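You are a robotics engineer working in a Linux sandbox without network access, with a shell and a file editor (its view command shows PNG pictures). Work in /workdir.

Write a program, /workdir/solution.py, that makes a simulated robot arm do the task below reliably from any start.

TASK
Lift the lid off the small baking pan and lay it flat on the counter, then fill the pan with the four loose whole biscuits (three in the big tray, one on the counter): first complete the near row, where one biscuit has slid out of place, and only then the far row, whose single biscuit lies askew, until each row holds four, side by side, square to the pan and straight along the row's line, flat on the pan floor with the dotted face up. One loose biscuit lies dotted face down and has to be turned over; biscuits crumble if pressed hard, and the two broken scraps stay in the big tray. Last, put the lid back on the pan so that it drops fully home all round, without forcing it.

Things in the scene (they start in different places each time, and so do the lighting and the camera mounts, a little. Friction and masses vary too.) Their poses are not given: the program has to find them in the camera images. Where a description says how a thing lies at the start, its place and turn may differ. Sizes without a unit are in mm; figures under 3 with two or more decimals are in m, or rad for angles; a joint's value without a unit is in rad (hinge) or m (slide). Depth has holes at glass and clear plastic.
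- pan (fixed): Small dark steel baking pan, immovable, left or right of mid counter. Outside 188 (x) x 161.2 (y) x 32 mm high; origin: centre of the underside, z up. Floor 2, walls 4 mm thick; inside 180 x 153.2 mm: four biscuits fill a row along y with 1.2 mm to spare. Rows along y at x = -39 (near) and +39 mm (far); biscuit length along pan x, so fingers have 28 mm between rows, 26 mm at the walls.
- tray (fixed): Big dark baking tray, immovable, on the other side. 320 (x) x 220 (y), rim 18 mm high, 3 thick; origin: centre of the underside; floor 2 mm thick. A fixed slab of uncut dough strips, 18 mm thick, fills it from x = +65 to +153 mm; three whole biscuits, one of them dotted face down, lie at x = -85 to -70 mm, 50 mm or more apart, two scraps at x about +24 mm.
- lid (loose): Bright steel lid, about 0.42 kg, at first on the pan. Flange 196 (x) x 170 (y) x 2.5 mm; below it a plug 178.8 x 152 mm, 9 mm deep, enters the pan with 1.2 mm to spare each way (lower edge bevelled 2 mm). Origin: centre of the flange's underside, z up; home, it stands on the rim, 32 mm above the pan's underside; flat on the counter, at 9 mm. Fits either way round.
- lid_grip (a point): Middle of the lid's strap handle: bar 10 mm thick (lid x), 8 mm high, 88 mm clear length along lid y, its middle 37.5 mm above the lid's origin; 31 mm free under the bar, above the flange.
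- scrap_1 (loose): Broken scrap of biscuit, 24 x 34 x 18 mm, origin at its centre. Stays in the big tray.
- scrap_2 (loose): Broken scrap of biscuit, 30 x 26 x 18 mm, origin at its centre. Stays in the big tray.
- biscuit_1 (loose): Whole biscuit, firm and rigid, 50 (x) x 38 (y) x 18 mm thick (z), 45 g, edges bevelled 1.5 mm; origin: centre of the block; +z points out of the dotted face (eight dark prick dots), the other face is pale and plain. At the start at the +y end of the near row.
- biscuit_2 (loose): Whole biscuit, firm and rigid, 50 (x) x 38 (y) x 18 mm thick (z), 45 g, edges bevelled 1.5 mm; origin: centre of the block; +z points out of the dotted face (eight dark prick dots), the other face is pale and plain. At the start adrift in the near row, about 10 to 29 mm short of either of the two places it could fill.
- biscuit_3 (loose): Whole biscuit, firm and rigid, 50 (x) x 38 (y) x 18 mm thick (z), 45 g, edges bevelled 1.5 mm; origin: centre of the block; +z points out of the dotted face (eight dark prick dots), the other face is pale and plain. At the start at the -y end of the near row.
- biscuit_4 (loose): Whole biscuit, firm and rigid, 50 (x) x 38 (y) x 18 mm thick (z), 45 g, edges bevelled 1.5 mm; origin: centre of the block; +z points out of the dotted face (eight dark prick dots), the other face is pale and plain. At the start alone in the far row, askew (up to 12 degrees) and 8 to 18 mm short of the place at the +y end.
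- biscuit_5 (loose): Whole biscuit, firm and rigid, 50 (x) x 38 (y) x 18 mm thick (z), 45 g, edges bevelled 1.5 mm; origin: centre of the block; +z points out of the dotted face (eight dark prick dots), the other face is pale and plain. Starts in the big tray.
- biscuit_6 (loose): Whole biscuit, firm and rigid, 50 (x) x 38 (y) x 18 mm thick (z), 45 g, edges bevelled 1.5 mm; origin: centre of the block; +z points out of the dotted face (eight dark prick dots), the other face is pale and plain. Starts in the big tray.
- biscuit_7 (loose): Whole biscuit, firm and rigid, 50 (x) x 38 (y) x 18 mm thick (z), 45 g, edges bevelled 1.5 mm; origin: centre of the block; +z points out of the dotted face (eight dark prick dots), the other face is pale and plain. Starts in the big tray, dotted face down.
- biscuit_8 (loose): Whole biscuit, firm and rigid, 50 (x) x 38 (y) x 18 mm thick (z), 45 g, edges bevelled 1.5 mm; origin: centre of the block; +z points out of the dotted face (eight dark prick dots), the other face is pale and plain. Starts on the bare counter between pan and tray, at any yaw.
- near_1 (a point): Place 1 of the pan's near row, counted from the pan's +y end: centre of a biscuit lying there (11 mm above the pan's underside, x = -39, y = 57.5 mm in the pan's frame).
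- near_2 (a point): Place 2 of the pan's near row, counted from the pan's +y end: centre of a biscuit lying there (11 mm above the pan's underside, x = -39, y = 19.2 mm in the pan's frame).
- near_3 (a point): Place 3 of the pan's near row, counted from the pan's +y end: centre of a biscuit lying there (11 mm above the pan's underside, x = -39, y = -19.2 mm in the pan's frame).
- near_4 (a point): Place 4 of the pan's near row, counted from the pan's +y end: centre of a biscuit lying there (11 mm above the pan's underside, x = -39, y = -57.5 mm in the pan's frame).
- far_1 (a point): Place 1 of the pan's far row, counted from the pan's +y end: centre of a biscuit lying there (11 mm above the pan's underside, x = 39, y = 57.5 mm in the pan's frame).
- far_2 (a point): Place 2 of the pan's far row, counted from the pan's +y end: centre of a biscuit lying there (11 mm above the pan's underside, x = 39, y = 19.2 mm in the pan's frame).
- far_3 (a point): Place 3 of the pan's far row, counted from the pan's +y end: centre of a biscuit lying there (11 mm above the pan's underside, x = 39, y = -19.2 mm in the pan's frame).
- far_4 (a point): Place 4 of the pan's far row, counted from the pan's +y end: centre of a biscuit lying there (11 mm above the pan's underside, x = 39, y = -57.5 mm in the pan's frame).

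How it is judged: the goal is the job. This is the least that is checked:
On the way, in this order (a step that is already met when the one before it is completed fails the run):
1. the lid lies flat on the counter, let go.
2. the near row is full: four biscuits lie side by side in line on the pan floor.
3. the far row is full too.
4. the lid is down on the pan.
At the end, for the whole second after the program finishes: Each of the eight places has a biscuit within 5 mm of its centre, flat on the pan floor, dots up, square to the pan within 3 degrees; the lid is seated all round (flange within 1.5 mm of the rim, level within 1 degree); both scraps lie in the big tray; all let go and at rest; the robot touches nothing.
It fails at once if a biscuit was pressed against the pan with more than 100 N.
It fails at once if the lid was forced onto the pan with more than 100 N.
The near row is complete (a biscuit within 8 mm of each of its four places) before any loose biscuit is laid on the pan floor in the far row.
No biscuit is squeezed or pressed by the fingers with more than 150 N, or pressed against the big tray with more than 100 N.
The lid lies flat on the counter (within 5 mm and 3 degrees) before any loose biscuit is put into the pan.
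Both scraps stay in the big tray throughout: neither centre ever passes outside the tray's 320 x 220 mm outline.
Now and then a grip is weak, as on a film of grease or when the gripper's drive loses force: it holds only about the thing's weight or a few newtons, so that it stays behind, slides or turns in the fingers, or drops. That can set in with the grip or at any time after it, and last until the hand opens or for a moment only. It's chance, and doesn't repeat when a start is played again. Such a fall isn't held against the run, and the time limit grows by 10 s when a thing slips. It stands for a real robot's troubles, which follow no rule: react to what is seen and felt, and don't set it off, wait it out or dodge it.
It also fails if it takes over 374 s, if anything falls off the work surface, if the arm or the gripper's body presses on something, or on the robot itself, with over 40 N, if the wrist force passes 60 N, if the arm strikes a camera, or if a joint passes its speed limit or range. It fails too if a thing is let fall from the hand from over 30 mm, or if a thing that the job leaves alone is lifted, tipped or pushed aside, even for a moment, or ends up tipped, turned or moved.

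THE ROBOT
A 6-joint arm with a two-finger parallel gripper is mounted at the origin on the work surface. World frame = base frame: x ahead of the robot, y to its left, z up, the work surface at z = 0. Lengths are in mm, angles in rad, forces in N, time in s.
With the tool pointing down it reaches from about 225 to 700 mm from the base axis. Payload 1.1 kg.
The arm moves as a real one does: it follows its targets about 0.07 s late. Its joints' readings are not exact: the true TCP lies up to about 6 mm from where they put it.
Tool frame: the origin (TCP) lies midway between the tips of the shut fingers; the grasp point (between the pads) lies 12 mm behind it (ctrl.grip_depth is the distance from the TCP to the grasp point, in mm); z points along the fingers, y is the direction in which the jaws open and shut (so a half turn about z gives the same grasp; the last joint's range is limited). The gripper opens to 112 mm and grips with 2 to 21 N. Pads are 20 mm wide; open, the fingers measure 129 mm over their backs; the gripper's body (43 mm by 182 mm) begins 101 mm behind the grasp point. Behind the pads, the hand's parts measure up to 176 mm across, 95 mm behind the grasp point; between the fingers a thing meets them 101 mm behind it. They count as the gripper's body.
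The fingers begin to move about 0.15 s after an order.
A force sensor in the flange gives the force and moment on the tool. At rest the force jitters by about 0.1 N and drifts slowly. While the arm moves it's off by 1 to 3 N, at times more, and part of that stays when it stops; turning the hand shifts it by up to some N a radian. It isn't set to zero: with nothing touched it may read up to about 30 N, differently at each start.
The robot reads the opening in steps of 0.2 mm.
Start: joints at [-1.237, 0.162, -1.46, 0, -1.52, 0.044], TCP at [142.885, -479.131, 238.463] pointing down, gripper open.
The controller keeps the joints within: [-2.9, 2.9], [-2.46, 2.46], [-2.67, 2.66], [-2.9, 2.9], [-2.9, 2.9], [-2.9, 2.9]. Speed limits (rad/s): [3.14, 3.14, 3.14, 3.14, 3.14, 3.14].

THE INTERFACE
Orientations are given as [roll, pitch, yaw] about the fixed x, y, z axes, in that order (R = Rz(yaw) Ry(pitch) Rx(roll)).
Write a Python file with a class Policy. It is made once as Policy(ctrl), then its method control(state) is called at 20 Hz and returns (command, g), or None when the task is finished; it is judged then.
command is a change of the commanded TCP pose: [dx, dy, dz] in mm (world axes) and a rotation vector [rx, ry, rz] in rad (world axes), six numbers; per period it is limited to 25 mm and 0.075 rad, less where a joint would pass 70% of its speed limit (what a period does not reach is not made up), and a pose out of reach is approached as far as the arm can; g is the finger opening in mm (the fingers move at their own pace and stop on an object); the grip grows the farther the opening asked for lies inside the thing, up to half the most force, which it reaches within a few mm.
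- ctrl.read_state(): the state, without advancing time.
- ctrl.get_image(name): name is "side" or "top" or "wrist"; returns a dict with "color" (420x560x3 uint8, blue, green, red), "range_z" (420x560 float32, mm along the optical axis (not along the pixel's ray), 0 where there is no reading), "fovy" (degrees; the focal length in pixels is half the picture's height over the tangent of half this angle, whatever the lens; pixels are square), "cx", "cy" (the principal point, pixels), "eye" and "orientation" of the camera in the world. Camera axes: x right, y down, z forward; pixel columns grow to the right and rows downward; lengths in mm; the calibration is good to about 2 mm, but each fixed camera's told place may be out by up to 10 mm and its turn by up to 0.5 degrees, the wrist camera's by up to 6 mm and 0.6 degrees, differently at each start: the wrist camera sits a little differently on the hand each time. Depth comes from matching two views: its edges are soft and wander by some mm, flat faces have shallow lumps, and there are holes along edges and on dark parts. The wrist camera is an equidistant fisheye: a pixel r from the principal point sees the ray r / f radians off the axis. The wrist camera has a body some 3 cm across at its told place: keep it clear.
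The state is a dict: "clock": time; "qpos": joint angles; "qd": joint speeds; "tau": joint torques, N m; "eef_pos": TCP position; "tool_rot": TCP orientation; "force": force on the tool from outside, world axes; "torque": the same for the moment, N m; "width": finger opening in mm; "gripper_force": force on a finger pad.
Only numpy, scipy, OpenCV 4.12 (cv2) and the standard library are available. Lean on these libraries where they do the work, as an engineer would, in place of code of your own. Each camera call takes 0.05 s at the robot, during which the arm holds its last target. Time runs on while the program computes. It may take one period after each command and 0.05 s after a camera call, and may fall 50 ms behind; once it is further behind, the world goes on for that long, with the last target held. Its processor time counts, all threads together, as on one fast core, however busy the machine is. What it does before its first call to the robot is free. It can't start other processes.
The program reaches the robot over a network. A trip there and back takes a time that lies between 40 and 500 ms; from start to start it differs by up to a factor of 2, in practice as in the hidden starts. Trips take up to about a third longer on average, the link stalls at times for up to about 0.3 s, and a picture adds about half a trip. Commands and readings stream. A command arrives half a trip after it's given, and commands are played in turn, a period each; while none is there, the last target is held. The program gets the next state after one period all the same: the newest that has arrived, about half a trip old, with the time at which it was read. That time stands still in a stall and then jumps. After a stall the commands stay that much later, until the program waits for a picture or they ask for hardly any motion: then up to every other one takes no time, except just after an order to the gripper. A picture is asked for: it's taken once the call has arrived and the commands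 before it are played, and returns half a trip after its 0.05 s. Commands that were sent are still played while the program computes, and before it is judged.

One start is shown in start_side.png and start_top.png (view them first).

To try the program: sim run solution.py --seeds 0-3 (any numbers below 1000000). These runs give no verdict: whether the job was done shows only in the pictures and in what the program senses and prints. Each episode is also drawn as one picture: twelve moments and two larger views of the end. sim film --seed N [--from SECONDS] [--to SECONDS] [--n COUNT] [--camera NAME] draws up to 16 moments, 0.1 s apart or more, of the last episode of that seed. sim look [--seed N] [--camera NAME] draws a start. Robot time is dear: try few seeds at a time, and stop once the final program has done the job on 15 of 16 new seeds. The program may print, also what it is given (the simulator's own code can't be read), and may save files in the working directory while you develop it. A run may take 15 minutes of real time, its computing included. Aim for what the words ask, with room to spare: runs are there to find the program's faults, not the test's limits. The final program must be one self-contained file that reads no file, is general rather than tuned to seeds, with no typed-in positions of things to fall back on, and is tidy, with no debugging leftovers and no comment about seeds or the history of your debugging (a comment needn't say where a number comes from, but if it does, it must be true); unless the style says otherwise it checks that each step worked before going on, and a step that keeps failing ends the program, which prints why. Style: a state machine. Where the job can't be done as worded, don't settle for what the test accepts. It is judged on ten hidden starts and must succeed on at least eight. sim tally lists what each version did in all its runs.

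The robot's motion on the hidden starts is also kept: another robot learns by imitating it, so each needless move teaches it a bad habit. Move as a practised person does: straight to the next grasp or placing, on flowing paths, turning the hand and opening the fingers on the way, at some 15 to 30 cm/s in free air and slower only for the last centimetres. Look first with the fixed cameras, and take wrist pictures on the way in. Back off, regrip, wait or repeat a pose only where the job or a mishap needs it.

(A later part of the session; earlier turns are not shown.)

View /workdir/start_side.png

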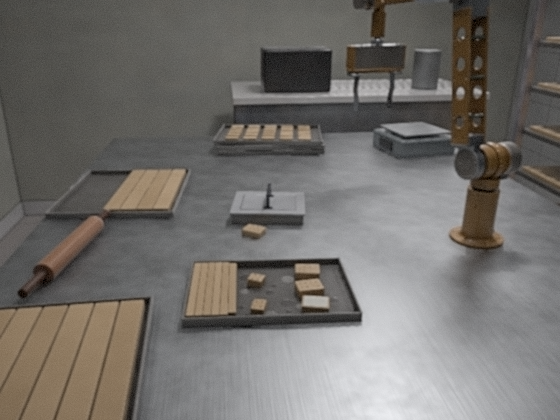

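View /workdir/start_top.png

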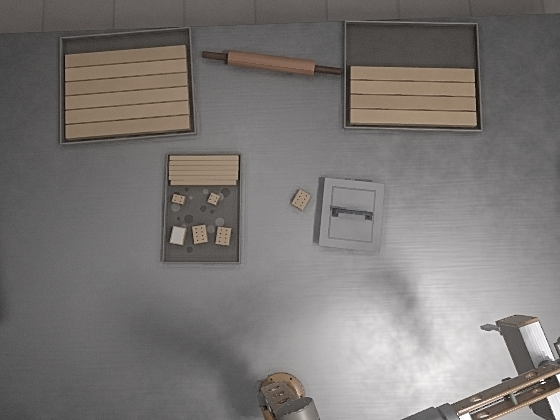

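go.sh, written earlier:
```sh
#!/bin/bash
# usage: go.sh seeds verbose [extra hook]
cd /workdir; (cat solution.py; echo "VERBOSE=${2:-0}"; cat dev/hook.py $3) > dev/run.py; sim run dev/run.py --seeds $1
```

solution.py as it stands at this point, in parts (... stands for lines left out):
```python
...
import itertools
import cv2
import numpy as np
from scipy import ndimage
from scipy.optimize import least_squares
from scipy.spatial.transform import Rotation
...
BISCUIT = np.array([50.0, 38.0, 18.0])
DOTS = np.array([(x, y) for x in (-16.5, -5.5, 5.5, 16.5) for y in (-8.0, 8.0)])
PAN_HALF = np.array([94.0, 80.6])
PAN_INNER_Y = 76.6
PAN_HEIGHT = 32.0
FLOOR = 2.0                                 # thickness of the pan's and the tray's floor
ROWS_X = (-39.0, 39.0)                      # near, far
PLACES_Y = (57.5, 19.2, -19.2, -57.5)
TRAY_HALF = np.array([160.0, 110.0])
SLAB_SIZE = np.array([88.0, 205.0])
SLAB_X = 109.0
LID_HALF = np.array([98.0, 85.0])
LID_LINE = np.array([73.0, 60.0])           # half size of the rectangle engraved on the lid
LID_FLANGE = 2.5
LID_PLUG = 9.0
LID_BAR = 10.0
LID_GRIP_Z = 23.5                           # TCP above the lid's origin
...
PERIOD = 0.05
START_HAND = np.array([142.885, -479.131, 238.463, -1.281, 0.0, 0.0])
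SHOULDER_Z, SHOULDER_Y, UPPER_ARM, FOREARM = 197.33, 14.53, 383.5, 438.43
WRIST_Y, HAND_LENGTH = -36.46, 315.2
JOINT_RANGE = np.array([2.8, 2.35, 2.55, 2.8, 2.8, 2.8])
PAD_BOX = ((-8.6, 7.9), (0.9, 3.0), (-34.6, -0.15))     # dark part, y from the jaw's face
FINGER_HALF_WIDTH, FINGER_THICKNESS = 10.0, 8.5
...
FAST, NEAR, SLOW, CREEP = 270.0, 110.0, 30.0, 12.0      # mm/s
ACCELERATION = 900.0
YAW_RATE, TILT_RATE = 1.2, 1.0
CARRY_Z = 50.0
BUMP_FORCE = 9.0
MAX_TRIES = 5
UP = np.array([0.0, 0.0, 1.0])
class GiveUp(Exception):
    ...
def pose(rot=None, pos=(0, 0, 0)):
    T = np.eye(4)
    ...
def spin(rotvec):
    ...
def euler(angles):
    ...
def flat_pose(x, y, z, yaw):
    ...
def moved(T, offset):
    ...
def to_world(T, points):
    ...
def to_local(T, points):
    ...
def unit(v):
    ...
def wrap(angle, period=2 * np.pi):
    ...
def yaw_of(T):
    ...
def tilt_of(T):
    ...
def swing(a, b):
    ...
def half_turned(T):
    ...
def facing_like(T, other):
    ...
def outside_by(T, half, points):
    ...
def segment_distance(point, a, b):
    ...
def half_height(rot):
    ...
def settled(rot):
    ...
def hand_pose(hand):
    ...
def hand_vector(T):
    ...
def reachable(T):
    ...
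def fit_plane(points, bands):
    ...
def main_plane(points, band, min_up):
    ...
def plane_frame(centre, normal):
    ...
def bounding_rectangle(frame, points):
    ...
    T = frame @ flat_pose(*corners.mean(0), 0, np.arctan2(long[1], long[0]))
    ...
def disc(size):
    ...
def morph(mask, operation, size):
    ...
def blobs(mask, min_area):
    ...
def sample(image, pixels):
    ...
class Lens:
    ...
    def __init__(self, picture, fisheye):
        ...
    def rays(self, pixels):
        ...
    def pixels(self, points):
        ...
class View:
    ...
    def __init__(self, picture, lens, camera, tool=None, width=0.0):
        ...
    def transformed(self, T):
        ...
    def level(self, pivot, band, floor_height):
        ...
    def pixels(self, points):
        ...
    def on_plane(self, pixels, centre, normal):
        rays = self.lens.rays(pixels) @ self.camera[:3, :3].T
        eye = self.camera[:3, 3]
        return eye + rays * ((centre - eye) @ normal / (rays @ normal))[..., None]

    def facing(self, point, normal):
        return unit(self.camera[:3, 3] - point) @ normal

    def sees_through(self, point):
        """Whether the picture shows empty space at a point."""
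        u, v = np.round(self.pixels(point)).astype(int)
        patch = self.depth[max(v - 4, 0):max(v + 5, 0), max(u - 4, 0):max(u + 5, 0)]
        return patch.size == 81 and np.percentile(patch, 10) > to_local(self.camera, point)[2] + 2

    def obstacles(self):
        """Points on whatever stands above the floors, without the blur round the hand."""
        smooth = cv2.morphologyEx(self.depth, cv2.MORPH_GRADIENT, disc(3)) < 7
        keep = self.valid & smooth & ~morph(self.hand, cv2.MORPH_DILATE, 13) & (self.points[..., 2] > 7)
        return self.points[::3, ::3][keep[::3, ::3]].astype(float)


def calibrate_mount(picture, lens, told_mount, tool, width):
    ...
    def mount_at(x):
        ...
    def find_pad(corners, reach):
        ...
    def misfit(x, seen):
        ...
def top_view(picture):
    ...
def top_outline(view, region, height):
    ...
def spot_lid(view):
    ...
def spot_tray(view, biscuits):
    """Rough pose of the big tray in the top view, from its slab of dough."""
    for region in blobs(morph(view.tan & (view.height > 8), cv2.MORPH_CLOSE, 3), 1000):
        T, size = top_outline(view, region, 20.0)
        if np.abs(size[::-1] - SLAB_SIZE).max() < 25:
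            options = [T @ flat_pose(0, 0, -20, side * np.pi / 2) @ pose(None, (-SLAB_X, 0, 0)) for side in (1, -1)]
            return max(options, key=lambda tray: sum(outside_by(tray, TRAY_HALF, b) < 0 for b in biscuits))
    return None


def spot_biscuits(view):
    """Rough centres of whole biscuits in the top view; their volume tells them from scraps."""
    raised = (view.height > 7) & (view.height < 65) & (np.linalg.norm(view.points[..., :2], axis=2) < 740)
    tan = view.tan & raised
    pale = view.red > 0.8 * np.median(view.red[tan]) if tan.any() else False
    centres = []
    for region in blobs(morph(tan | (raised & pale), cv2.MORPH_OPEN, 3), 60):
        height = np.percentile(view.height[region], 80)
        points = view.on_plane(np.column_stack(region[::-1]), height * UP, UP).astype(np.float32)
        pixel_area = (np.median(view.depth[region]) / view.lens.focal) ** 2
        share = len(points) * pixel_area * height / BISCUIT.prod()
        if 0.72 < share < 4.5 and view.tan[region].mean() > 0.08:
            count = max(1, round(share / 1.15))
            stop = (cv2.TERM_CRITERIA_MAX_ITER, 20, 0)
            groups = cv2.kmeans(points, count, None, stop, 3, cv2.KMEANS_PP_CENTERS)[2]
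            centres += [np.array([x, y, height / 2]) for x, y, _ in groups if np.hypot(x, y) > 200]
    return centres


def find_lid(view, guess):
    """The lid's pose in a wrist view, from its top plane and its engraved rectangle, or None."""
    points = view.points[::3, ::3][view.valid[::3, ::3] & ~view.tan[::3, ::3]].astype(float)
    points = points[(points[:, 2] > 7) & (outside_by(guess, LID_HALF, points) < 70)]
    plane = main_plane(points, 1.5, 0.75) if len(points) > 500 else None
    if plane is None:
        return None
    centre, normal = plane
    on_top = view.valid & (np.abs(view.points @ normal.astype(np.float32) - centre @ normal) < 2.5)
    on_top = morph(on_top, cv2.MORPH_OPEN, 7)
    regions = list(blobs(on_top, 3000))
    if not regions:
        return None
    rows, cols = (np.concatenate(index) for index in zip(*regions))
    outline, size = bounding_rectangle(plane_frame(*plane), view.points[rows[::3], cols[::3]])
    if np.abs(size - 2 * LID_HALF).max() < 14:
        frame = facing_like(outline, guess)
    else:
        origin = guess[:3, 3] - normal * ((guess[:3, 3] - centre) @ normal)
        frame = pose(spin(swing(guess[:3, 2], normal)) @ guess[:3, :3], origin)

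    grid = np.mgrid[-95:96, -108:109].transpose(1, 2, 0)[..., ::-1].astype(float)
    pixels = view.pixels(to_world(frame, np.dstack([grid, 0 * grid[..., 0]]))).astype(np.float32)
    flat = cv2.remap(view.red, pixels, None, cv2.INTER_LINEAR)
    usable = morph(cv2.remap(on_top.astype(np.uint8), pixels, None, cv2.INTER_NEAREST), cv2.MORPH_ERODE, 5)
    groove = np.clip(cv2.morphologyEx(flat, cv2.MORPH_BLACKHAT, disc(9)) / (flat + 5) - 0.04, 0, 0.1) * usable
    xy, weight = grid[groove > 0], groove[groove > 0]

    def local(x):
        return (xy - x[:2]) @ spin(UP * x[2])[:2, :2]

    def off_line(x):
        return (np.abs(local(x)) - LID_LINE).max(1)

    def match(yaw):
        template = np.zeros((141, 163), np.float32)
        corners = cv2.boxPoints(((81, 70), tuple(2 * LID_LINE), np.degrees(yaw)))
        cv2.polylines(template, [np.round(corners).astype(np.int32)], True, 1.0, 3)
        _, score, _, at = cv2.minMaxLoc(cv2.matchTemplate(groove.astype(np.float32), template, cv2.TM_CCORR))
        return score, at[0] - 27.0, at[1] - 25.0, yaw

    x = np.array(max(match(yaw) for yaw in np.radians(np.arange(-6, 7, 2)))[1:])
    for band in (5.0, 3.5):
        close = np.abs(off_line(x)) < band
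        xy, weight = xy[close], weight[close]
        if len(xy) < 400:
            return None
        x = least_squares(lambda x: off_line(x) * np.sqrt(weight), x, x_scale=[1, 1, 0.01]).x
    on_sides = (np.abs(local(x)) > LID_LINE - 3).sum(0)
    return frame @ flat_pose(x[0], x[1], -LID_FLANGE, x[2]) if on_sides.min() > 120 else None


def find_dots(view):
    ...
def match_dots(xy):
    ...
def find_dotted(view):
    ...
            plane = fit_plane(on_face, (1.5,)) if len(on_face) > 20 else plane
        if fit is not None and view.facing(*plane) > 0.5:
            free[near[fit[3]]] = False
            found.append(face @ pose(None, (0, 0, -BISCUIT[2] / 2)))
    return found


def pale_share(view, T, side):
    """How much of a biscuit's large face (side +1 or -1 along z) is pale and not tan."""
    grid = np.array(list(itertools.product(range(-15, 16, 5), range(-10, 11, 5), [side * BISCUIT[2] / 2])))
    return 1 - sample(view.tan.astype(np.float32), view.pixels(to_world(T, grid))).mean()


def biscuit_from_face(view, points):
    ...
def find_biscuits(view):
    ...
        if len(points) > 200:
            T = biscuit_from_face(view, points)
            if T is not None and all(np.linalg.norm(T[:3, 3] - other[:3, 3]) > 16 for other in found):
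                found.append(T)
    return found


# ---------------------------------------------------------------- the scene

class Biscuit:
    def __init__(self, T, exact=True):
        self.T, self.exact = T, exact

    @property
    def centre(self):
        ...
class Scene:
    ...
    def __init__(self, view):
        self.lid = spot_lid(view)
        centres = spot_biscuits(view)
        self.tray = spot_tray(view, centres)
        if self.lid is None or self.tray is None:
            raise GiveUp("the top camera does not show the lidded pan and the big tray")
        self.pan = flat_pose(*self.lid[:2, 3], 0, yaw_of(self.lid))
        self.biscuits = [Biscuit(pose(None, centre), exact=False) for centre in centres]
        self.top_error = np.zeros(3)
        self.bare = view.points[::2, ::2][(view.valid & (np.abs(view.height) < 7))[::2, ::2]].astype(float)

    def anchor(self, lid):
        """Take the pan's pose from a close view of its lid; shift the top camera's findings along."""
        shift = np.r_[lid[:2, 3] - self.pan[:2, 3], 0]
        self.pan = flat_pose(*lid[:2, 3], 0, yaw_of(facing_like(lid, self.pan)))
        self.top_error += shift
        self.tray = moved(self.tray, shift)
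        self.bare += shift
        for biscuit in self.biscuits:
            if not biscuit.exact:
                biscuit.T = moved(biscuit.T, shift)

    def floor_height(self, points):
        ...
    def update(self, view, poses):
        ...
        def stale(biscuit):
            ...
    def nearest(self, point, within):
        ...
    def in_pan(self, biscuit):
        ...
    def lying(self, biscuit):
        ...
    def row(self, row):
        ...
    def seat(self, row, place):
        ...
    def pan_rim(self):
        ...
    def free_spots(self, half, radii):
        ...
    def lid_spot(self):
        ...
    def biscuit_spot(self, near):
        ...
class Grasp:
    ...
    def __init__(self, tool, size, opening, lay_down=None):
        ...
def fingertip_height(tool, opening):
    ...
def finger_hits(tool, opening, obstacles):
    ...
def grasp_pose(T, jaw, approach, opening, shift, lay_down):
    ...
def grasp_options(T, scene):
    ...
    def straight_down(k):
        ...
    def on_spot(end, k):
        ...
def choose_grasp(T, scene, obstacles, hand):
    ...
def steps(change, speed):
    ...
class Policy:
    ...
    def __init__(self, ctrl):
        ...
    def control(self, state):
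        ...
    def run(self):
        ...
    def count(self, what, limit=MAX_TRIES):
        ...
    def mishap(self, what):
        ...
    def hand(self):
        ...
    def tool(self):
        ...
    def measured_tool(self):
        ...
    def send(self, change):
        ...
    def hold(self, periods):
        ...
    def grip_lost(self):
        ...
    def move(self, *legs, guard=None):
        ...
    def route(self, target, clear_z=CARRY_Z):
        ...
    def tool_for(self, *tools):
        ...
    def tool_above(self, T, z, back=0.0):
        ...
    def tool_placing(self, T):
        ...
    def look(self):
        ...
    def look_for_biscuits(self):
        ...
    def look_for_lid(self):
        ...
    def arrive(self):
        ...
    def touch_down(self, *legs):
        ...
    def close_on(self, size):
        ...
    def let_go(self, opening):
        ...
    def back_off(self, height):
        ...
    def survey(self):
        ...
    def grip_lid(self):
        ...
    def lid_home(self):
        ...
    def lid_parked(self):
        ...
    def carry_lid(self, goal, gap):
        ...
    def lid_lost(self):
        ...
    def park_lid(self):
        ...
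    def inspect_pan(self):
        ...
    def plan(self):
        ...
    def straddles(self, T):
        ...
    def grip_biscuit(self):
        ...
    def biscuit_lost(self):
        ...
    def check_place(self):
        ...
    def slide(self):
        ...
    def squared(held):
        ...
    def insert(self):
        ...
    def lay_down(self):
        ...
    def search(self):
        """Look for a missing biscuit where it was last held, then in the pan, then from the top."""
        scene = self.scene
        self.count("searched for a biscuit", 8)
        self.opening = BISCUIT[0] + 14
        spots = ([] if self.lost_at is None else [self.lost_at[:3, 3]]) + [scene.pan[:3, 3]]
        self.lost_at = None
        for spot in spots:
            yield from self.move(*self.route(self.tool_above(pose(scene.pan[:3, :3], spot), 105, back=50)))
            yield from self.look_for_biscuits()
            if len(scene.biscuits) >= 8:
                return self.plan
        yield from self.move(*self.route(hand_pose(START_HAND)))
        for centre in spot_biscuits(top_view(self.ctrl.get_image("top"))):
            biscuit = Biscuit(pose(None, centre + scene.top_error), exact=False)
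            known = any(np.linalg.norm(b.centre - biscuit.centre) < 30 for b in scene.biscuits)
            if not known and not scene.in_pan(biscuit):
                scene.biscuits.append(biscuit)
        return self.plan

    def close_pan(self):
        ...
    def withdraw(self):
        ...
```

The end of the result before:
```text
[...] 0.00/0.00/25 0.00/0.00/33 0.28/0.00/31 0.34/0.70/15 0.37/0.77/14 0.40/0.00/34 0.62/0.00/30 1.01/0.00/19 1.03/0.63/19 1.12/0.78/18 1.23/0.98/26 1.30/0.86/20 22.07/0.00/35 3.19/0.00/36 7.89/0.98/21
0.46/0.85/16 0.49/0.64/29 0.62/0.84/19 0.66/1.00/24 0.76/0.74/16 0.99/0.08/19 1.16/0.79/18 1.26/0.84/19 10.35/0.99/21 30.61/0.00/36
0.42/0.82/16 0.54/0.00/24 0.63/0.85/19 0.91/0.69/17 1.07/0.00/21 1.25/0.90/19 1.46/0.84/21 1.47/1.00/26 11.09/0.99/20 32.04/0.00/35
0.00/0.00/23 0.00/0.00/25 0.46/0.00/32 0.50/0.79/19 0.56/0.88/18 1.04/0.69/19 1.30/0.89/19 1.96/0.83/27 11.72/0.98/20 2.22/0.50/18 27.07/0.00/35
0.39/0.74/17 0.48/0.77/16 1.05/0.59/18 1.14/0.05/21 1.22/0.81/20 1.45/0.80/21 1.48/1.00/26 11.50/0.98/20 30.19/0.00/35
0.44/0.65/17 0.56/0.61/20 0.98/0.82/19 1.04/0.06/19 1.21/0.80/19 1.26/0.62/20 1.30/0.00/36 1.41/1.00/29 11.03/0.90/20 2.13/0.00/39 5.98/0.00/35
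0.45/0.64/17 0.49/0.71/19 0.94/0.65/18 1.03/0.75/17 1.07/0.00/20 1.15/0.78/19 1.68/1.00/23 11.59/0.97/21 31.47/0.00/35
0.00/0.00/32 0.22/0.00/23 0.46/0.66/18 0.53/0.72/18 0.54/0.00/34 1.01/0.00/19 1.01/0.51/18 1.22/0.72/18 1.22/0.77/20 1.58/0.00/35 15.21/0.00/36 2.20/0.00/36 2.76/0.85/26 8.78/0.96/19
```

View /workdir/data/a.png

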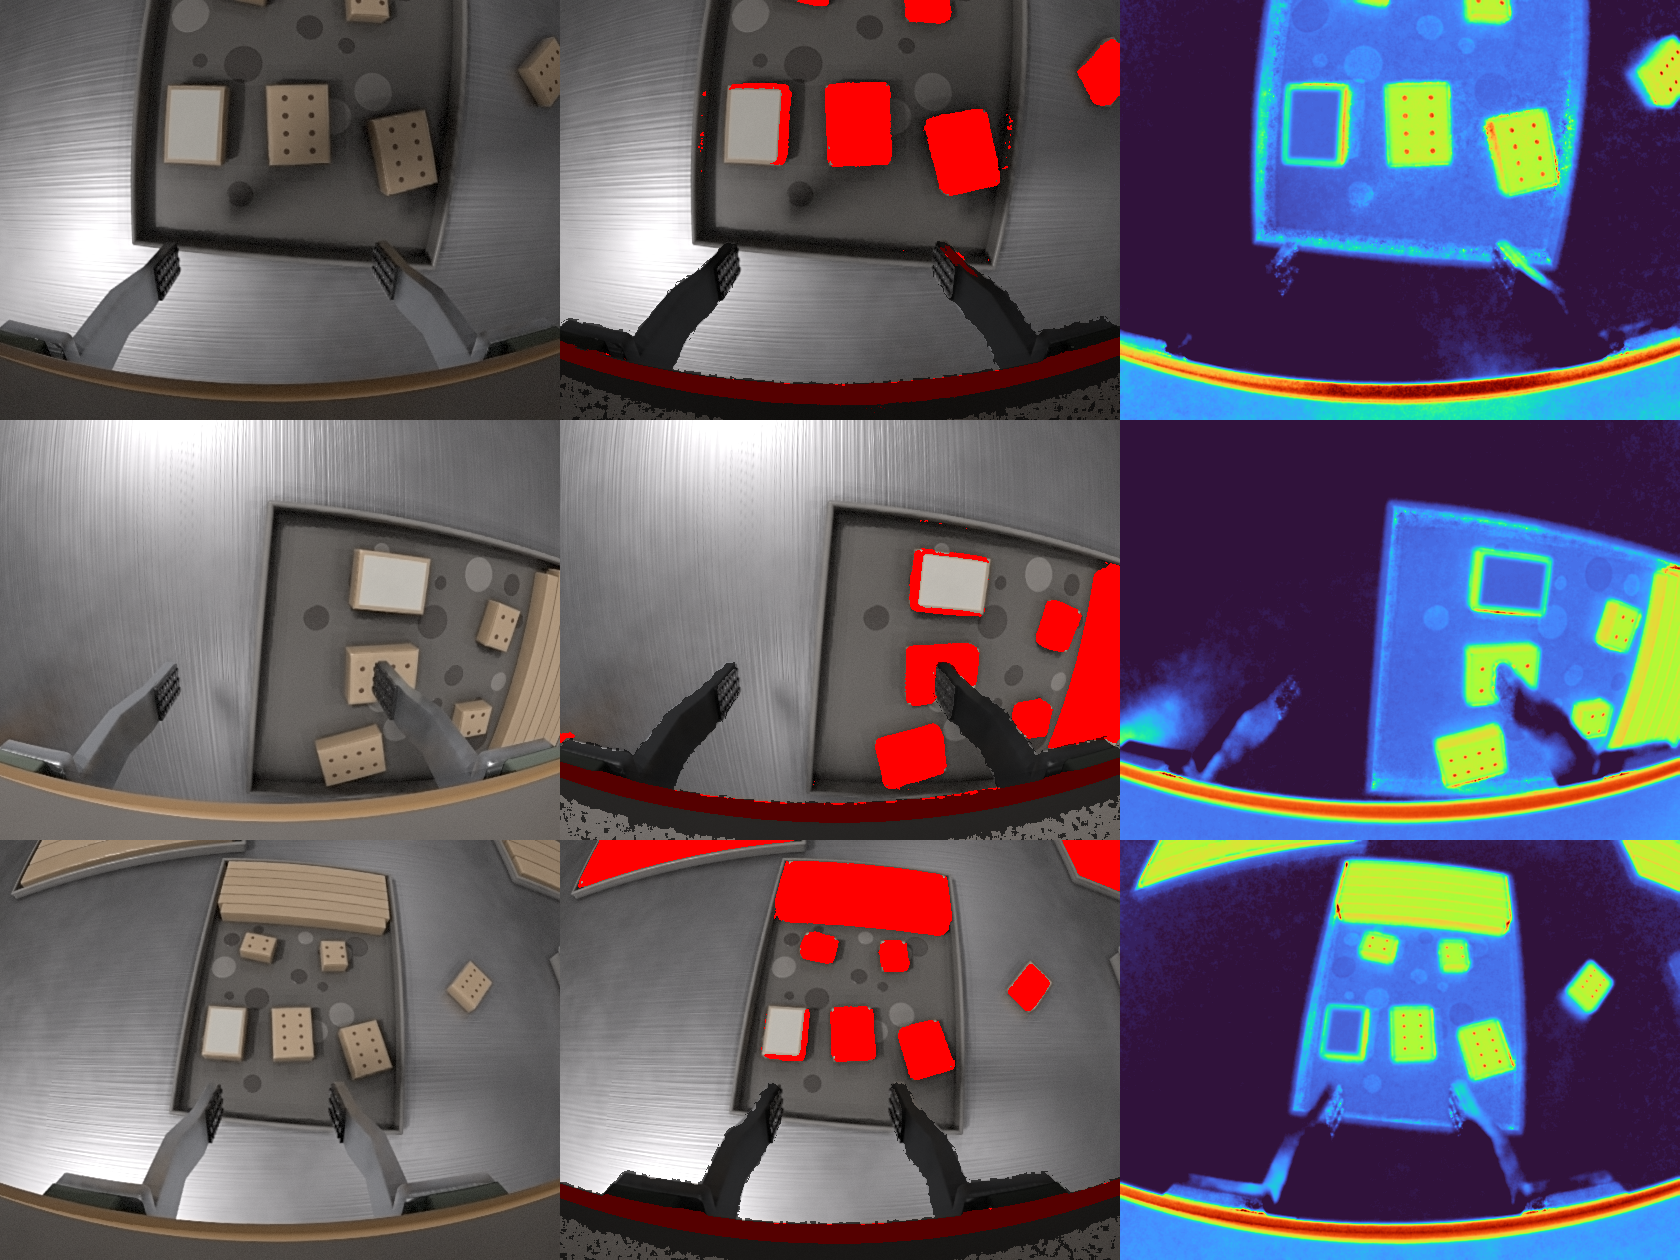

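```bash
cd /workdir; cat > dev/ed.py <<'E'
def edit(*pairs):
    s=open('/workdir/solution.py').read()
    for a,b in pairs:
        if isinstance(a,tuple):
            i=s.index(a[0]);j=s.index(a[1],i);s=s[:i]+b+s[j:]
        else:
            assert s.count(a)==1,(s.count(a),a);s=s.replace(a,b)
    open('/workdir/solution.py','w').write(s)
E
cat > dev/e1.py <<'E'
from ed import edit
edit((("def spot_biscuits","def find_lid"),'''def spot_biscuits(view, lid):
    """Rough poses of whole biscuits in the top view; their volume tells them from scraps."""
    raised = (view.height > 7) & ~morph(view.height > 70, cv2.MORPH_DILATE, 9)
    raised &= view.tan | (outside_by(lid, LID_HALF, view.points) > 12)
    found = []
    for region in blobs(morph(raised & (view.tan | view.bright(0.8)), cv2.MORPH_OPEN, 3), 60):
        height = np.percentile(view.height[region], 80)
        points = view.on_plane(np.column_stack(region[::-1]), height * UP, UP).astype(np.float32)
        pixel_area = (np.median(view.depth[region]) / view.lens.focal) ** 2
        share = len(points) * pixel_area * height / BISCUIT.prod()
        if 0.78 < share < 4.2:
            stop = (cv2.TERM_CRITERIA_MAX_ITER, 20, 0)
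            _, labels, centres = cv2.kmeans(points, max(1, round(share / 1.15)), None, stop, 3, cv2.KMEANS_PP_CENTERS)
            for i, (x, y, _) in enumerate(centres):
                face_down = view.tan[region][labels.ravel() == i].mean() < 0.3
                if 200 < np.hypot(x, y) < 700:
                    found.append(pose(spin([np.pi * face_down, 0, 0]), (x, y, height / 2)))
    return found


'''),
("outside_by(tray, TRAY_HALF, b) < 0 for b in biscuits","outside_by(tray, TRAY_HALF, b[:3, 3]) < 0 for b in biscuits"),
('''    def sees_through(''','''    def bright(self, share):
        """Pixels that are at least a share as bright as the tan things in the picture."""
        tan = self.red[::2, ::2][(self.tan & self.valid & (self.points[..., 2] > 7))[::2, ::2]]
        return self.red > share * (np.median(tan) if len(tan) > 100 else 130)

    def smooth(self):
        """Pixels away from the blurred steps in the depth."""
        return cv2.morphologyEx(self.depth, cv2.MORPH_GRADIENT, disc(3)) < 6

    def sees_through('''),
('''        smooth = cv2.morphologyEx(self.depth, cv2.MORPH_GRADIENT, disc(3)) < 7
        keep = self.valid & smooth &''','''        keep = self.valid & self.smooth() &'''),
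(("def pale_share","# ---------------------------------------------------------------- the scene"),'''def face_looks(view, T, axis):
    """Of the biscuit's face across an axis on the camera's side: its side, the share seen, the share tan."""
    side = np.sign(view.facing(T[:3, 3], T[:3, axis]))
    spans = [[side / 2] if k == axis else np.linspace(-0.3, 0.3, 6) for k in range(3)]
    points = to_world(T, np.array(list(itertools.product(*spans))) * BISCUIT)
    pixels = view.pixels(points)
    seen = np.abs(sample(view.depth, pixels) - to_local(view.camera, points)[:, 2]) < 4
    return side, seen.mean(), sample(view.tan.astype(np.float32), pixels).mean()


def biscuit_from_face(view, points, faces):
    """Pose of a biscuit from points that show one of some faces (long, short, deep axis), or None."""
    plane = main_plane(points, 1.2, 0.55)
    if plane is None:
        return None
    on_face = points[np.abs((points - plane[0]) @ plane[1]) < 2.0]
    face, size = bounding_rectangle(plane_frame(*plane), on_face)
    for long, short, deep in faces:
        excess = size - BISCUIT[[long, short]]
        rot = np.zeros((3, 3))
        rot[:, [long, short, deep]] = face[:3, :3]
        rot[:, 0] *= np.linalg.det(rot)
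        T = pose(rot, face[:3, 3] - face[:3, 2] * BISCUIT[deep] / 2)
        if excess.min() < -7 or excess.max() > 7 or T[2, 3] - half_height(rot) < -5:
            continue
        side, _, tan = face_looks(view, T, 2)
        if face_looks(view, T, deep)[1] > 0.85 and (deep != 2 or tan < 0.3):
            return T @ pose(spin([np.pi, 0, 0])) if (side > 0) == (tan < 0.6) else T
    return None


def find_biscuits(view):
    """Poses of the whole biscuits in a wrist view; z points out of the dotted face."""
    found = find_dotted(view)
    raised = view.valid & (view.points[..., 2] > 7) & (view.points[..., 2] < 110)
    pale = morph(raised & ~view.tan & view.bright(0.6) & view.smooth(), cv2.MORPH_OPEN, 9)
    searches = ((morph(pale, cv2.MORPH_DILATE, 17), [(0, 1, 2)]), (view.tan, [(0, 2, 1), (1, 2, 0)]))
    for mask, faces in searches:
        for region in blobs(mask & raised, 500):
            points = view.points[region][::2].astype(float)
            for T in found:
                points = points[(np.abs(to_local(T, points)) > BISCUIT / 2 + 4).any(1)]
            T = biscuit_from_face(view, points, faces) if 200 < len(points) < 8000 else None
            if T is not None and all(np.linalg.norm(T[:3, 3] - other[:3, 3]) > 16 for other in found):
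                found.append(T)
    return found


'''),
(("        self.lid = spot_lid(view)","        self.top_error"),'''        self.lid = spot_lid(view)
        if self.lid is None:
            raise GiveUp("the top camera does not show the lid on the pan")
        poses = spot_biscuits(view, self.lid)
        self.tray = spot_tray(view, poses)
        if self.tray is None:
            raise GiveUp("the top camera does not show the big tray")
        self.pan = flat_pose(*self.lid[:2, 3], 0, yaw_of(self.lid))
        self.biscuits = [Biscuit(T, exact=False) for T in poses]
'''),
('''        for centre in spot_biscuits(top_view(self.ctrl.get_image("top"))):
            biscuit = Biscuit(pose(None, centre + scene.top_error), exact=False)''','''        for T in spot_biscuits(top_view(self.ctrl.get_image("top")), moved(scene.lid, -scene.top_error)):
            biscuit = Biscuit(moved(T, scene.top_error), exact=False)'''))
E
python3 dev/e1.py && python3 dev/t1.py && dev/go.sh 0 1
```

```text
[ 0.54 -3.87  4.42] [0.26 0.32 0.14] [ 566.49 -307.72] -4.0 4 [ 337.19 -289.78] 0.06 0.04 0.01
[-0.13 -2.27  2.53] [0.23 0.36 0.38] [530.37 263.1 ] -12.0 4 [304.79 259.28] 0.06 0.04 0.01
[ 4.87 -2.33 -0.9 ] [ 0.12  0.01 -0.14] [ 478.7  -248.71] -16.0 4 [ 419.83 -450.29] 0.05 0.03 0.01
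[0.17 0.16 1.03] [0.39 0.1  0.48] [576.71 280.42] 11.0 4 [360.67 238.88] 0.05 0.03 0.01
[1.8  0.43 1.38] [ 0.19  0.05 -0.34] [ 498.8  -216.02] -5.0 4 [ 438.58 -431.37] 0.05 0.03 0.01
[-3.43 -3.47 -2.29] [ 0.06  0.19 -0.09] [515.85 303.09] -15.0 4 [294.08 364.09] 0.05 0.03 0.01
[2.83 1.73 0.98] [0.24 0.38 0.03] [484.96 154.47] -4.0 3 [498.5  364.03] 0.05 0.03 0.01
[-0.98 -2.16 -4.38] [0.22 0.3  0.  ] [ 555.74 -165.02] -12.0 4 [ 491.31 -365.89] 0.05 0.03 0.01
[ 3.4  -4.18  1.98] [0.21 0.49 0.55] [ 526.27 -317.22] 8.0 4 [ 298.77 -351.03] 0.05 0.03 0.01
[True, True, True, True, True, True, True, True, True, True, True, True]
0.97 0.007 0.022 [(([458.54, 104.84,  10.96]), (14.2), (0.2)), (([474.66, 176.01,  10.95]), (1.8), (0.2))]
0.95 0.007 0.020 [(([458.32, 104.75,  10.96]), (14.1), (0.1)), (([474.4 , 175.93,  10.96]), (1.8), (0.1)), (([475.88, 240.83,  10.97]), (-5.6), (179.7))]
0.95 0.006 0.018 [(([534.71, -37.31,   8.85]), (-46.1), (0.7)), (([458.16, 104.48,  10.91]), (14.2), (0.1)), (([474.24, 175.66,  10.97]), (1.8), (0.1)), (([476.21, 240.69,  10.95]), (-5.6), (179.8))]
0.97 0.006 0.024 [(([534.78, -37.76,   8.78]), (-46.1), (0.8)), (([474.3 , 175.39,  10.94]), (1.8), (0.3)), (([475.87, 240.31,  10.93]), (-5.2), (180.0))]
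0.97 0.006 0.019 [(([458.46, 104.07,  10.9 ]), (14.2), (0.1)), (([475.66, 240.74,  10.94]), (-4.6), (179.9))]
1.25 0.006 0.019 [(([534.63, -37.02,   9.01]), (-46.0), (0.7)), (([458.06, 104.66,  10.99]), (14.3), (0.2)), (([474.06, 175.77,  11.01]), (1.9), (0.3)), (([475.49, 240.27,  11.03]), (-3.9), (179.9))]
1.71 0.006 0.015 [(([535.73, -36.55,   8.93]), (-45.8), (1.0)), (([458.7 , 104.86,  11.02]), (14.5), (0.3)), (([474.41, 176.05,  10.89]), (2.0), (0.3)), (([475.84, 241.22,  11.02]), (-5.0), (179.9))]
0.66 0.006 0.021 [(([458.  , 103.62,  10.93]), (14.0), (0.2)), (([474.19, 174.78,  10.86]), (1.7), (0.1)), (([475.42, 239.87,  10.73]), (-4.8), (179.8))]
2.08 0.006 0.019 [(([459.01, 104.91,  11.01]), (14.3), (0.6)), (([475.05, 175.95,  10.91]), (1.9), (0.7)), (([477.05, 241.  ,  11.03]), (-3.7), (179.2))]
0.75 0.006 0.019 [(([457.7 , 104.32,  11.08]), (14.6), (0.7)), (([473.68, 175.42,  10.98]), (1.7), (0.2)), (([475.56, 240.49,  10.89]), (-4.8), (179.7))]
0.81 0.007 0.012 [(([537.91, -37.34,   8.93]), (-45.7), (0.1))]
0.76 0.007 0.011 [(([537.89, -37.41,   8.96]), (-45.8), (0.2))]
1.11 0.006 0.011 []
[[   0.99   -0.13   -0.    522.07]
 [   0.13    0.99   -0.   -310.46]
 [   0.      0.      1.     32.25]
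 [   0.      0.      0.      1.  ]] [[   0.99   -0.15    0.    526.27]
 [   0.15    0.99    0.   -317.22]
 [   0.      0.      1.     32.  ]
 [   0.      0.      0.      1.  ]] 0.02344059944152832
seed 0: ran (103.26 s, 0.82 s of it while the program computed)
  peaks (forces smoothed over 0.04 s; joint_speed as a share of its limit): {'wrist_N': 6.18, 'joint_speed': 0.46}
  printed:
    0.0 survey None
    0.0 grip_lid None
        lid True [-3.77  8.09 32.25] yaw -0.43 tilt 0.08 cz 1.25
        lid True [ 0.08 -0.16 32.24] yaw -0.01 tilt 0.06 cz 1.08
    5.0 park_lid None
        lid True [-230.37   -0.45   31.65] yaw -0.07 tilt 0.34 cz 1.14
        lid True [-229.63   -0.1     9.28] yaw 0.10 tilt 0.07 cz 1.06
    8.8 inspect_pan None
        cz 1.20 (-39.3 -57.4 11.0 y0.1 t0.1) (-39.0 -9.1 11.0 y-1.5 t0.3) (-39.3 57.3 10.9 y-0.0 t0.1) (36.8 40.0 11.0 y3.9 t0.3) (~55 271) (~1 421) (~22 491) (~34 557) 
    10.8 plan 
    10.8 grip_biscuit (0, 2)
    12.5 slide (0, 2)
    13.0 check_place (0, 2)
        cz 0.94 (-38.5 -58.1 11.0 y-0.0 t0.1) (-38.4 -20.2 10.9 y-0.0 t0.1) (-39.3 57.3 10.9 y-0.0 t0.1)* (36.8 40.0 11.0 y3.9 t0.3)* (~55 271) (~1 421) (~22 491) (~34 557) 
    13.7 plan 
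    13.7 grip_biscuit (0, 1)
        cz 1.16 (-38.5 -58.1 11.0 y-0.0 t0.1)* (-38.4 -20.2 10.9 y-0.0 t0.1)* (-39.3 57.3 10.9 y-0.0 t0.1)* (-4.3 420.1 10.8 y14.2 t179.5) (36.8 40.0 11.0 y3.9 t0.3)* (51.7 270.0 9.1 y-53.3 t0.2) (~22 491) (~34 557) 
    18.3 insert (0, 1)
        cz 1.10 (-38.9 -57.9 10.9 y-0.0 t0.1) (-38.9 -19.9 11.0 y-0.1 t0.2) (-39.3 57.3 10.9 y-0.0 t0.1)* (-4.3 420.1 10.8 y14.2 t179.5)* (37.3 39.4 10.9 y4.0 t0.1) (~22 491) (~34 557) HELD [-0.64 -0.02 -4.77] tilt 0.4 yaw 0.2
    22.0 check_place (0, 1)
        cz 0.99 (-38.9 -58.0 10.9 y-0.1 t0.1) (-38.9 -20.0 10.9 y-0.0 t0.0) (-39.1 18.6 10.9 y-0.2 t0.1) (-38.7 56.7 10.8 y0.0 t0.2) (-4.3 420.1 10.8 y14.2 t179.5)* (37.3 39.3 10.9 y4.6 t0.1) (~22 491) (~34 557) 
    22.9 plan 
    22.9 grip_biscuit (1, 0)
        cz 1.10 (-39.1 -56.9 11.0 y0.1 t0.1) (-39.1 -19.0 10.9 y0.1 t0.3) (-39.5 19.6 10.9 y-0.1 t0.2) (-39.0 57.8 11.0 y-0.2 t0.3) (-4.3 420.1 10.8 y14.2 t179.5)* (37.0 40.5 10.9 y3.9 t0.4) (29.0 100.4 16.4 y89.3 t171.0) (~22 491) (~34 557) 
    30.4 lay_down (1, 0)
        cz 0.92 (-39.1 -56.9 11.0 y0.1 t0.1)* (-41.1 -20.0 11.0 y-0.2 t0.2) (-41.4 18.7 11.0 y-0.2 t0.4) (-41.0 56.6 11.0 y-0.2 t0.7) (-70.2 170.1 8.9 y-27.1 t0.2) (-4.3 420.1 10.8 y14.2 t179.5)* (~22 491) (~34 557) 
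    35.1 plan 
    35.1 grip_biscuit (1, 0)
    37.9 insert (1, 0)
        cz 1.06 (-39.1 -56.9 11.0 y0.1 t0.1)* (-41.1 -20.0 11.0 y-0.2 t0.2)* (-39.3 19.0 11.0 y0.1 t0.5) (-39.1 57.2 11.0 y0.0 t0.2) (-4.3 420.1 10.8 y14.2 t179.5)* (~22 491) (~34 557) HELD [-0.38 -0.02 -4.69] tilt 0.3 yaw 0.2
    41.2 check_place (1, 0)
        cz 0.91 (-39.1 -56.9 11.0 y0.1 t0.1)* (-41.1 -20.0 11.0 y-0.2 t0.2)* (-39.3 19.0 11.0 y0.1 t0.5)* (-39.2 57.3 11.0 y0.2 t0.4) (-4.3 420.1 10.8 y14.2 t179.5)* (39.0 56.6 11.0 y-0.3 t0.3) (~22 491) (~34 557) 
    41.9 plan 
    41.9 grip_biscuit (1, 3)
        cz 1.19 (-39.1 -56.9 11.0 y0.1 t0.1)* (-41.1 -20.0 11.0 y-0.2 t0.2)* (-39.3 19.0 11.0 y0.1 t0.5)* (-39.2 57.3 11.0 y0.2 t0.4)* (-7.6 420.4 11.0 y6.4 t0.4) (39.0 56.6 11.0 y-0.3 t0.3)* (17.9 488.7 11.1 y-6.0 t0.2) (28.4 552.8 10.9 y-13.7 t179.7) 
    46.0 insert (1, 3)
        cz 1.05 (-38.0 -58.0 11.0 y0.1 t0.2) (-38.0 -20.0 10.9 y0.1 t0.2) (-38.3 18.6 10.9 y0.0 t0.1) (-38.0 56.8 11.0 y0.0 t0.2) (-7.6 420.4 11.0 y6.4 t0.4)* (40.3 56.1 11.0 y-0.3 t0.0) (28.4 552.8 10.9 y-13.7 t179.7)* HELD [ 0.12 -0.01 -4.51] tilt 0.1 yaw 0.0
    50.9 check_place (1, 3)
        cz 0.92 (-37.9 -58.0 10.9 y0.1 t0.3) (-37.9 -20.0 10.9 y-0.1 t0.1) (-38.2 18.5 10.9 y-0.1 t0.2) (-37.9 56.6 10.9 y0.1 t0.3) (-7.6 420.4 11.0 y6.4 t0.4)* (39.4 -58.2 10.9 y0.0 t0.2) (40.4 56.1 11.0 y-0.2 t0.1) (28.4 552.8 10.9 y-13.7 t179.7)* 
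    51.6 plan 
    51.6 grip_biscuit (1, 1)
        cz 1.15 (-37.9 -58.0 10.9 y0.1 t0.3)* (-37.9 -20.0 10.9 y-0.1 t0.1)* (-38.2 18.5 10.9 y-0.1 t0.2)* (-37.9 56.6 10.9 y0.1 t0.3)* (-6.8 420.0 10.9 y6.5 t0.3) (39.4 -58.2 10.9 y0.0 t0.2)* (40.4 56.1 11.0 y-0.2 t0.1)* (29.0 552.7 11.0 y-12.4 t179.9) 
    57.4 lay_down (1, 1)
        cz 0.93 (-37.9 -58.0 10.9 y0.1 t0.3)* (-37.9 -20.0 10.9 y-0.1 t0.1)* (-38.2 18.5 10.9 y-0.1 t0.2)* (-37.9 56.6 10.9 y0.1 t0.3)* (-40.2 300.0 8.9 y-10.1 t0.4) (39.4 -58.2 10.9 y0.0 t0.2)* (40.4 56.1 11.0 y-0.2 t0.1)* (29.0 552.7 11.0 y-12.4 t179.9)* 
    60.6 grip_biscuit (1, 1)
    63.6 insert (1, 1)
        cz 1.10 (-37.9 -58.0 10.9 y0.1 t0.3)* (-38.5 -19.7 11.0 y0.3 t0.8) (-39.0 18.9 10.9 y-0.2 t0.0) (-38.7 57.0 10.9 y-0.0 t0.1) (38.6 -57.7 10.9 y-0.1 t0.3) (39.5 56.3 10.9 y-0.5 t0.1) (29.0 552.7 11.0 y-12.4 t179.9)* HELD [-0.54  0.   -4.8 ] tilt 0.2 yaw 0.3
    67.3 check_place (1, 1)
        cz 0.92 (-37.9 -58.0 10.9 y0.1 t0.3)* (-38.5 -19.7 11.0 y0.3 t0.8)* (-39.1 18.8 10.9 y-0.1 t0.1) (-38.8 57.0 11.0 y0.0 t0.1) (38.6 -57.7 10.9 y-0.1 t0.3)* (38.7 18.4 10.9 y-0.3 t0.1) (39.4 56.4 11.0 y-0.4 t0.2) (29.0 552.7 11.0 y-12.4 t179.9)* 
    68.1 plan 
    68.1 grip_biscuit (1, 2)
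        cz 1.11 (-37.9 -58.0 10.9 y0.1 t0.3)* (-38.5 -19.7 11.0 y0.3 t0.8)* (-39.1 18.8 10.9 y-0.1 t0.1)* (-38.8 57.0 11.0 y0.0 t0.1)* (38.6 -57.7 10.9 y-0.1 t0.3)* (38.7 18.4 10.9 y-0.3 t0.1)* (39.4 56.4 11.0 y-0.4 t0.2)* (27.4 553.7 10.9 y-10.9 t179.9) 
    73.5 lay_down (1, 2)
        cz 1.86 (-37.9 -58.0 10.9 y0.1 t0.3)* (-38.5 -19.7 11.0 y0.3 t0.8)* (-39.1 18.8 10.9 y-0.1 t0.1)* (-38.8 57.0 11.0 y0.0 t0.1)* (38.6 -57.7 10.9 y-0.1 t0.3)* (38.7 18.4 10.9 y-0.3 t0.1)* (39.4 56.4 11.0 y-0.4 t0.2)* (28.1 553.8 20.8 y-11.3 t87.8) 
    77.1 grip_biscuit (1, 2)
    80.0 lay_down (1, 2)
        cz 1.69 (-37.9 -58.0 10.9 y0.1 t0.3)* (-38.5 -19.7 11.0 y0.3 t0.8)* (-39.1 18.8 10.9 y-0.1 t0.1)* (-38.8 57.0 11.0 y0.0 t0.1)* (-20.2 701.0 9.1 y35.4 t0.5) (38.6 -57.7 10.9 y-0.1 t0.3)* (38.7 18.4 10.9 y-0.3 t0.1)* (39.4 56.4 11.0 y-0.4 t0.2)* 
    84.0 grip_biscuit (1, 2)
    86.1 insert (1, 2)
        cz 1.06 (-37.9 -58.0 10.9 y0.1 t0.3)* (-38.4 -19.9 10.9 y0.0 t0.4) (-108.3 13.2 18.3 y-88.5 t178.4) (-38.7 18.7 10.9 y-0.1 t0.2) (-38.4 56.8 10.9 y0.0 t0.2) (38.6 -57.7 10.9 y-0.1 t0.3)* (39.1 18.3 11.0 y-0.4 t0.4) (39.9 56.3 11.0 y-0.3 t0.2) HELD [-5.56 -0.   -2.72] tilt 0.3 yaw 0.2
    91.8 check_place (1, 2)
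        cz 0.99 (-37.9 -58.0 10.9 y0.1 t0.3)* (-38.4 -19.8 10.8 y0.1 t0.2) (-38.7 18.7 10.9 y-0.2 t0.1) (-38.4 56.8 10.9 y0.1 t0.1) (38.9 -58.0 10.8 y0.0 t0.1) (39.0 -19.7 10.9 y-0.2 t0.2) (39.2 18.3 10.9 y-0.4 t0.1) (39.9 56.2 10.9 y-0.4 t0.0) 
    92.7 plan 
    92.7 grip_lid (1, 2)
        lid True [-229.56   -0.86    9.31] yaw 0.16 tilt 0.09 cz 1.25
    96.4 close_pan (1, 2)
        lid True [ 2.01  1.45 55.82] yaw 0.05 tilt 0.14 cz 1.18
        lid True [ 0.1  -0.39 32.24] yaw 0.09 tilt 0.06 cz 1.08
    101.0 withdraw (1, 2)
    FINAL (-37.9 -58.0 10.9 y0.1 t0.3)* (-38.4 -19.8 10.8 y0.1 t0.2)* (-38.7 18.7 10.9 y-0.2 t0.1)* (-38.4 56.8 10.9 y0.1 t0.1)* (38.9 -58.0 10.8 y0.0 t0.1)* (39.0 -19.7 10.9 y-0.2 t0.2)* (39.2 18.3 10.9 y-0.4 t0.1)* (39.9 56.2 10.9 y-0.4 t0.0)*
    DONE
    /workdir/data/run_65.pkl
seed 0 drawn, picture: /workdir/pics/film_11_0.png
1 run
```

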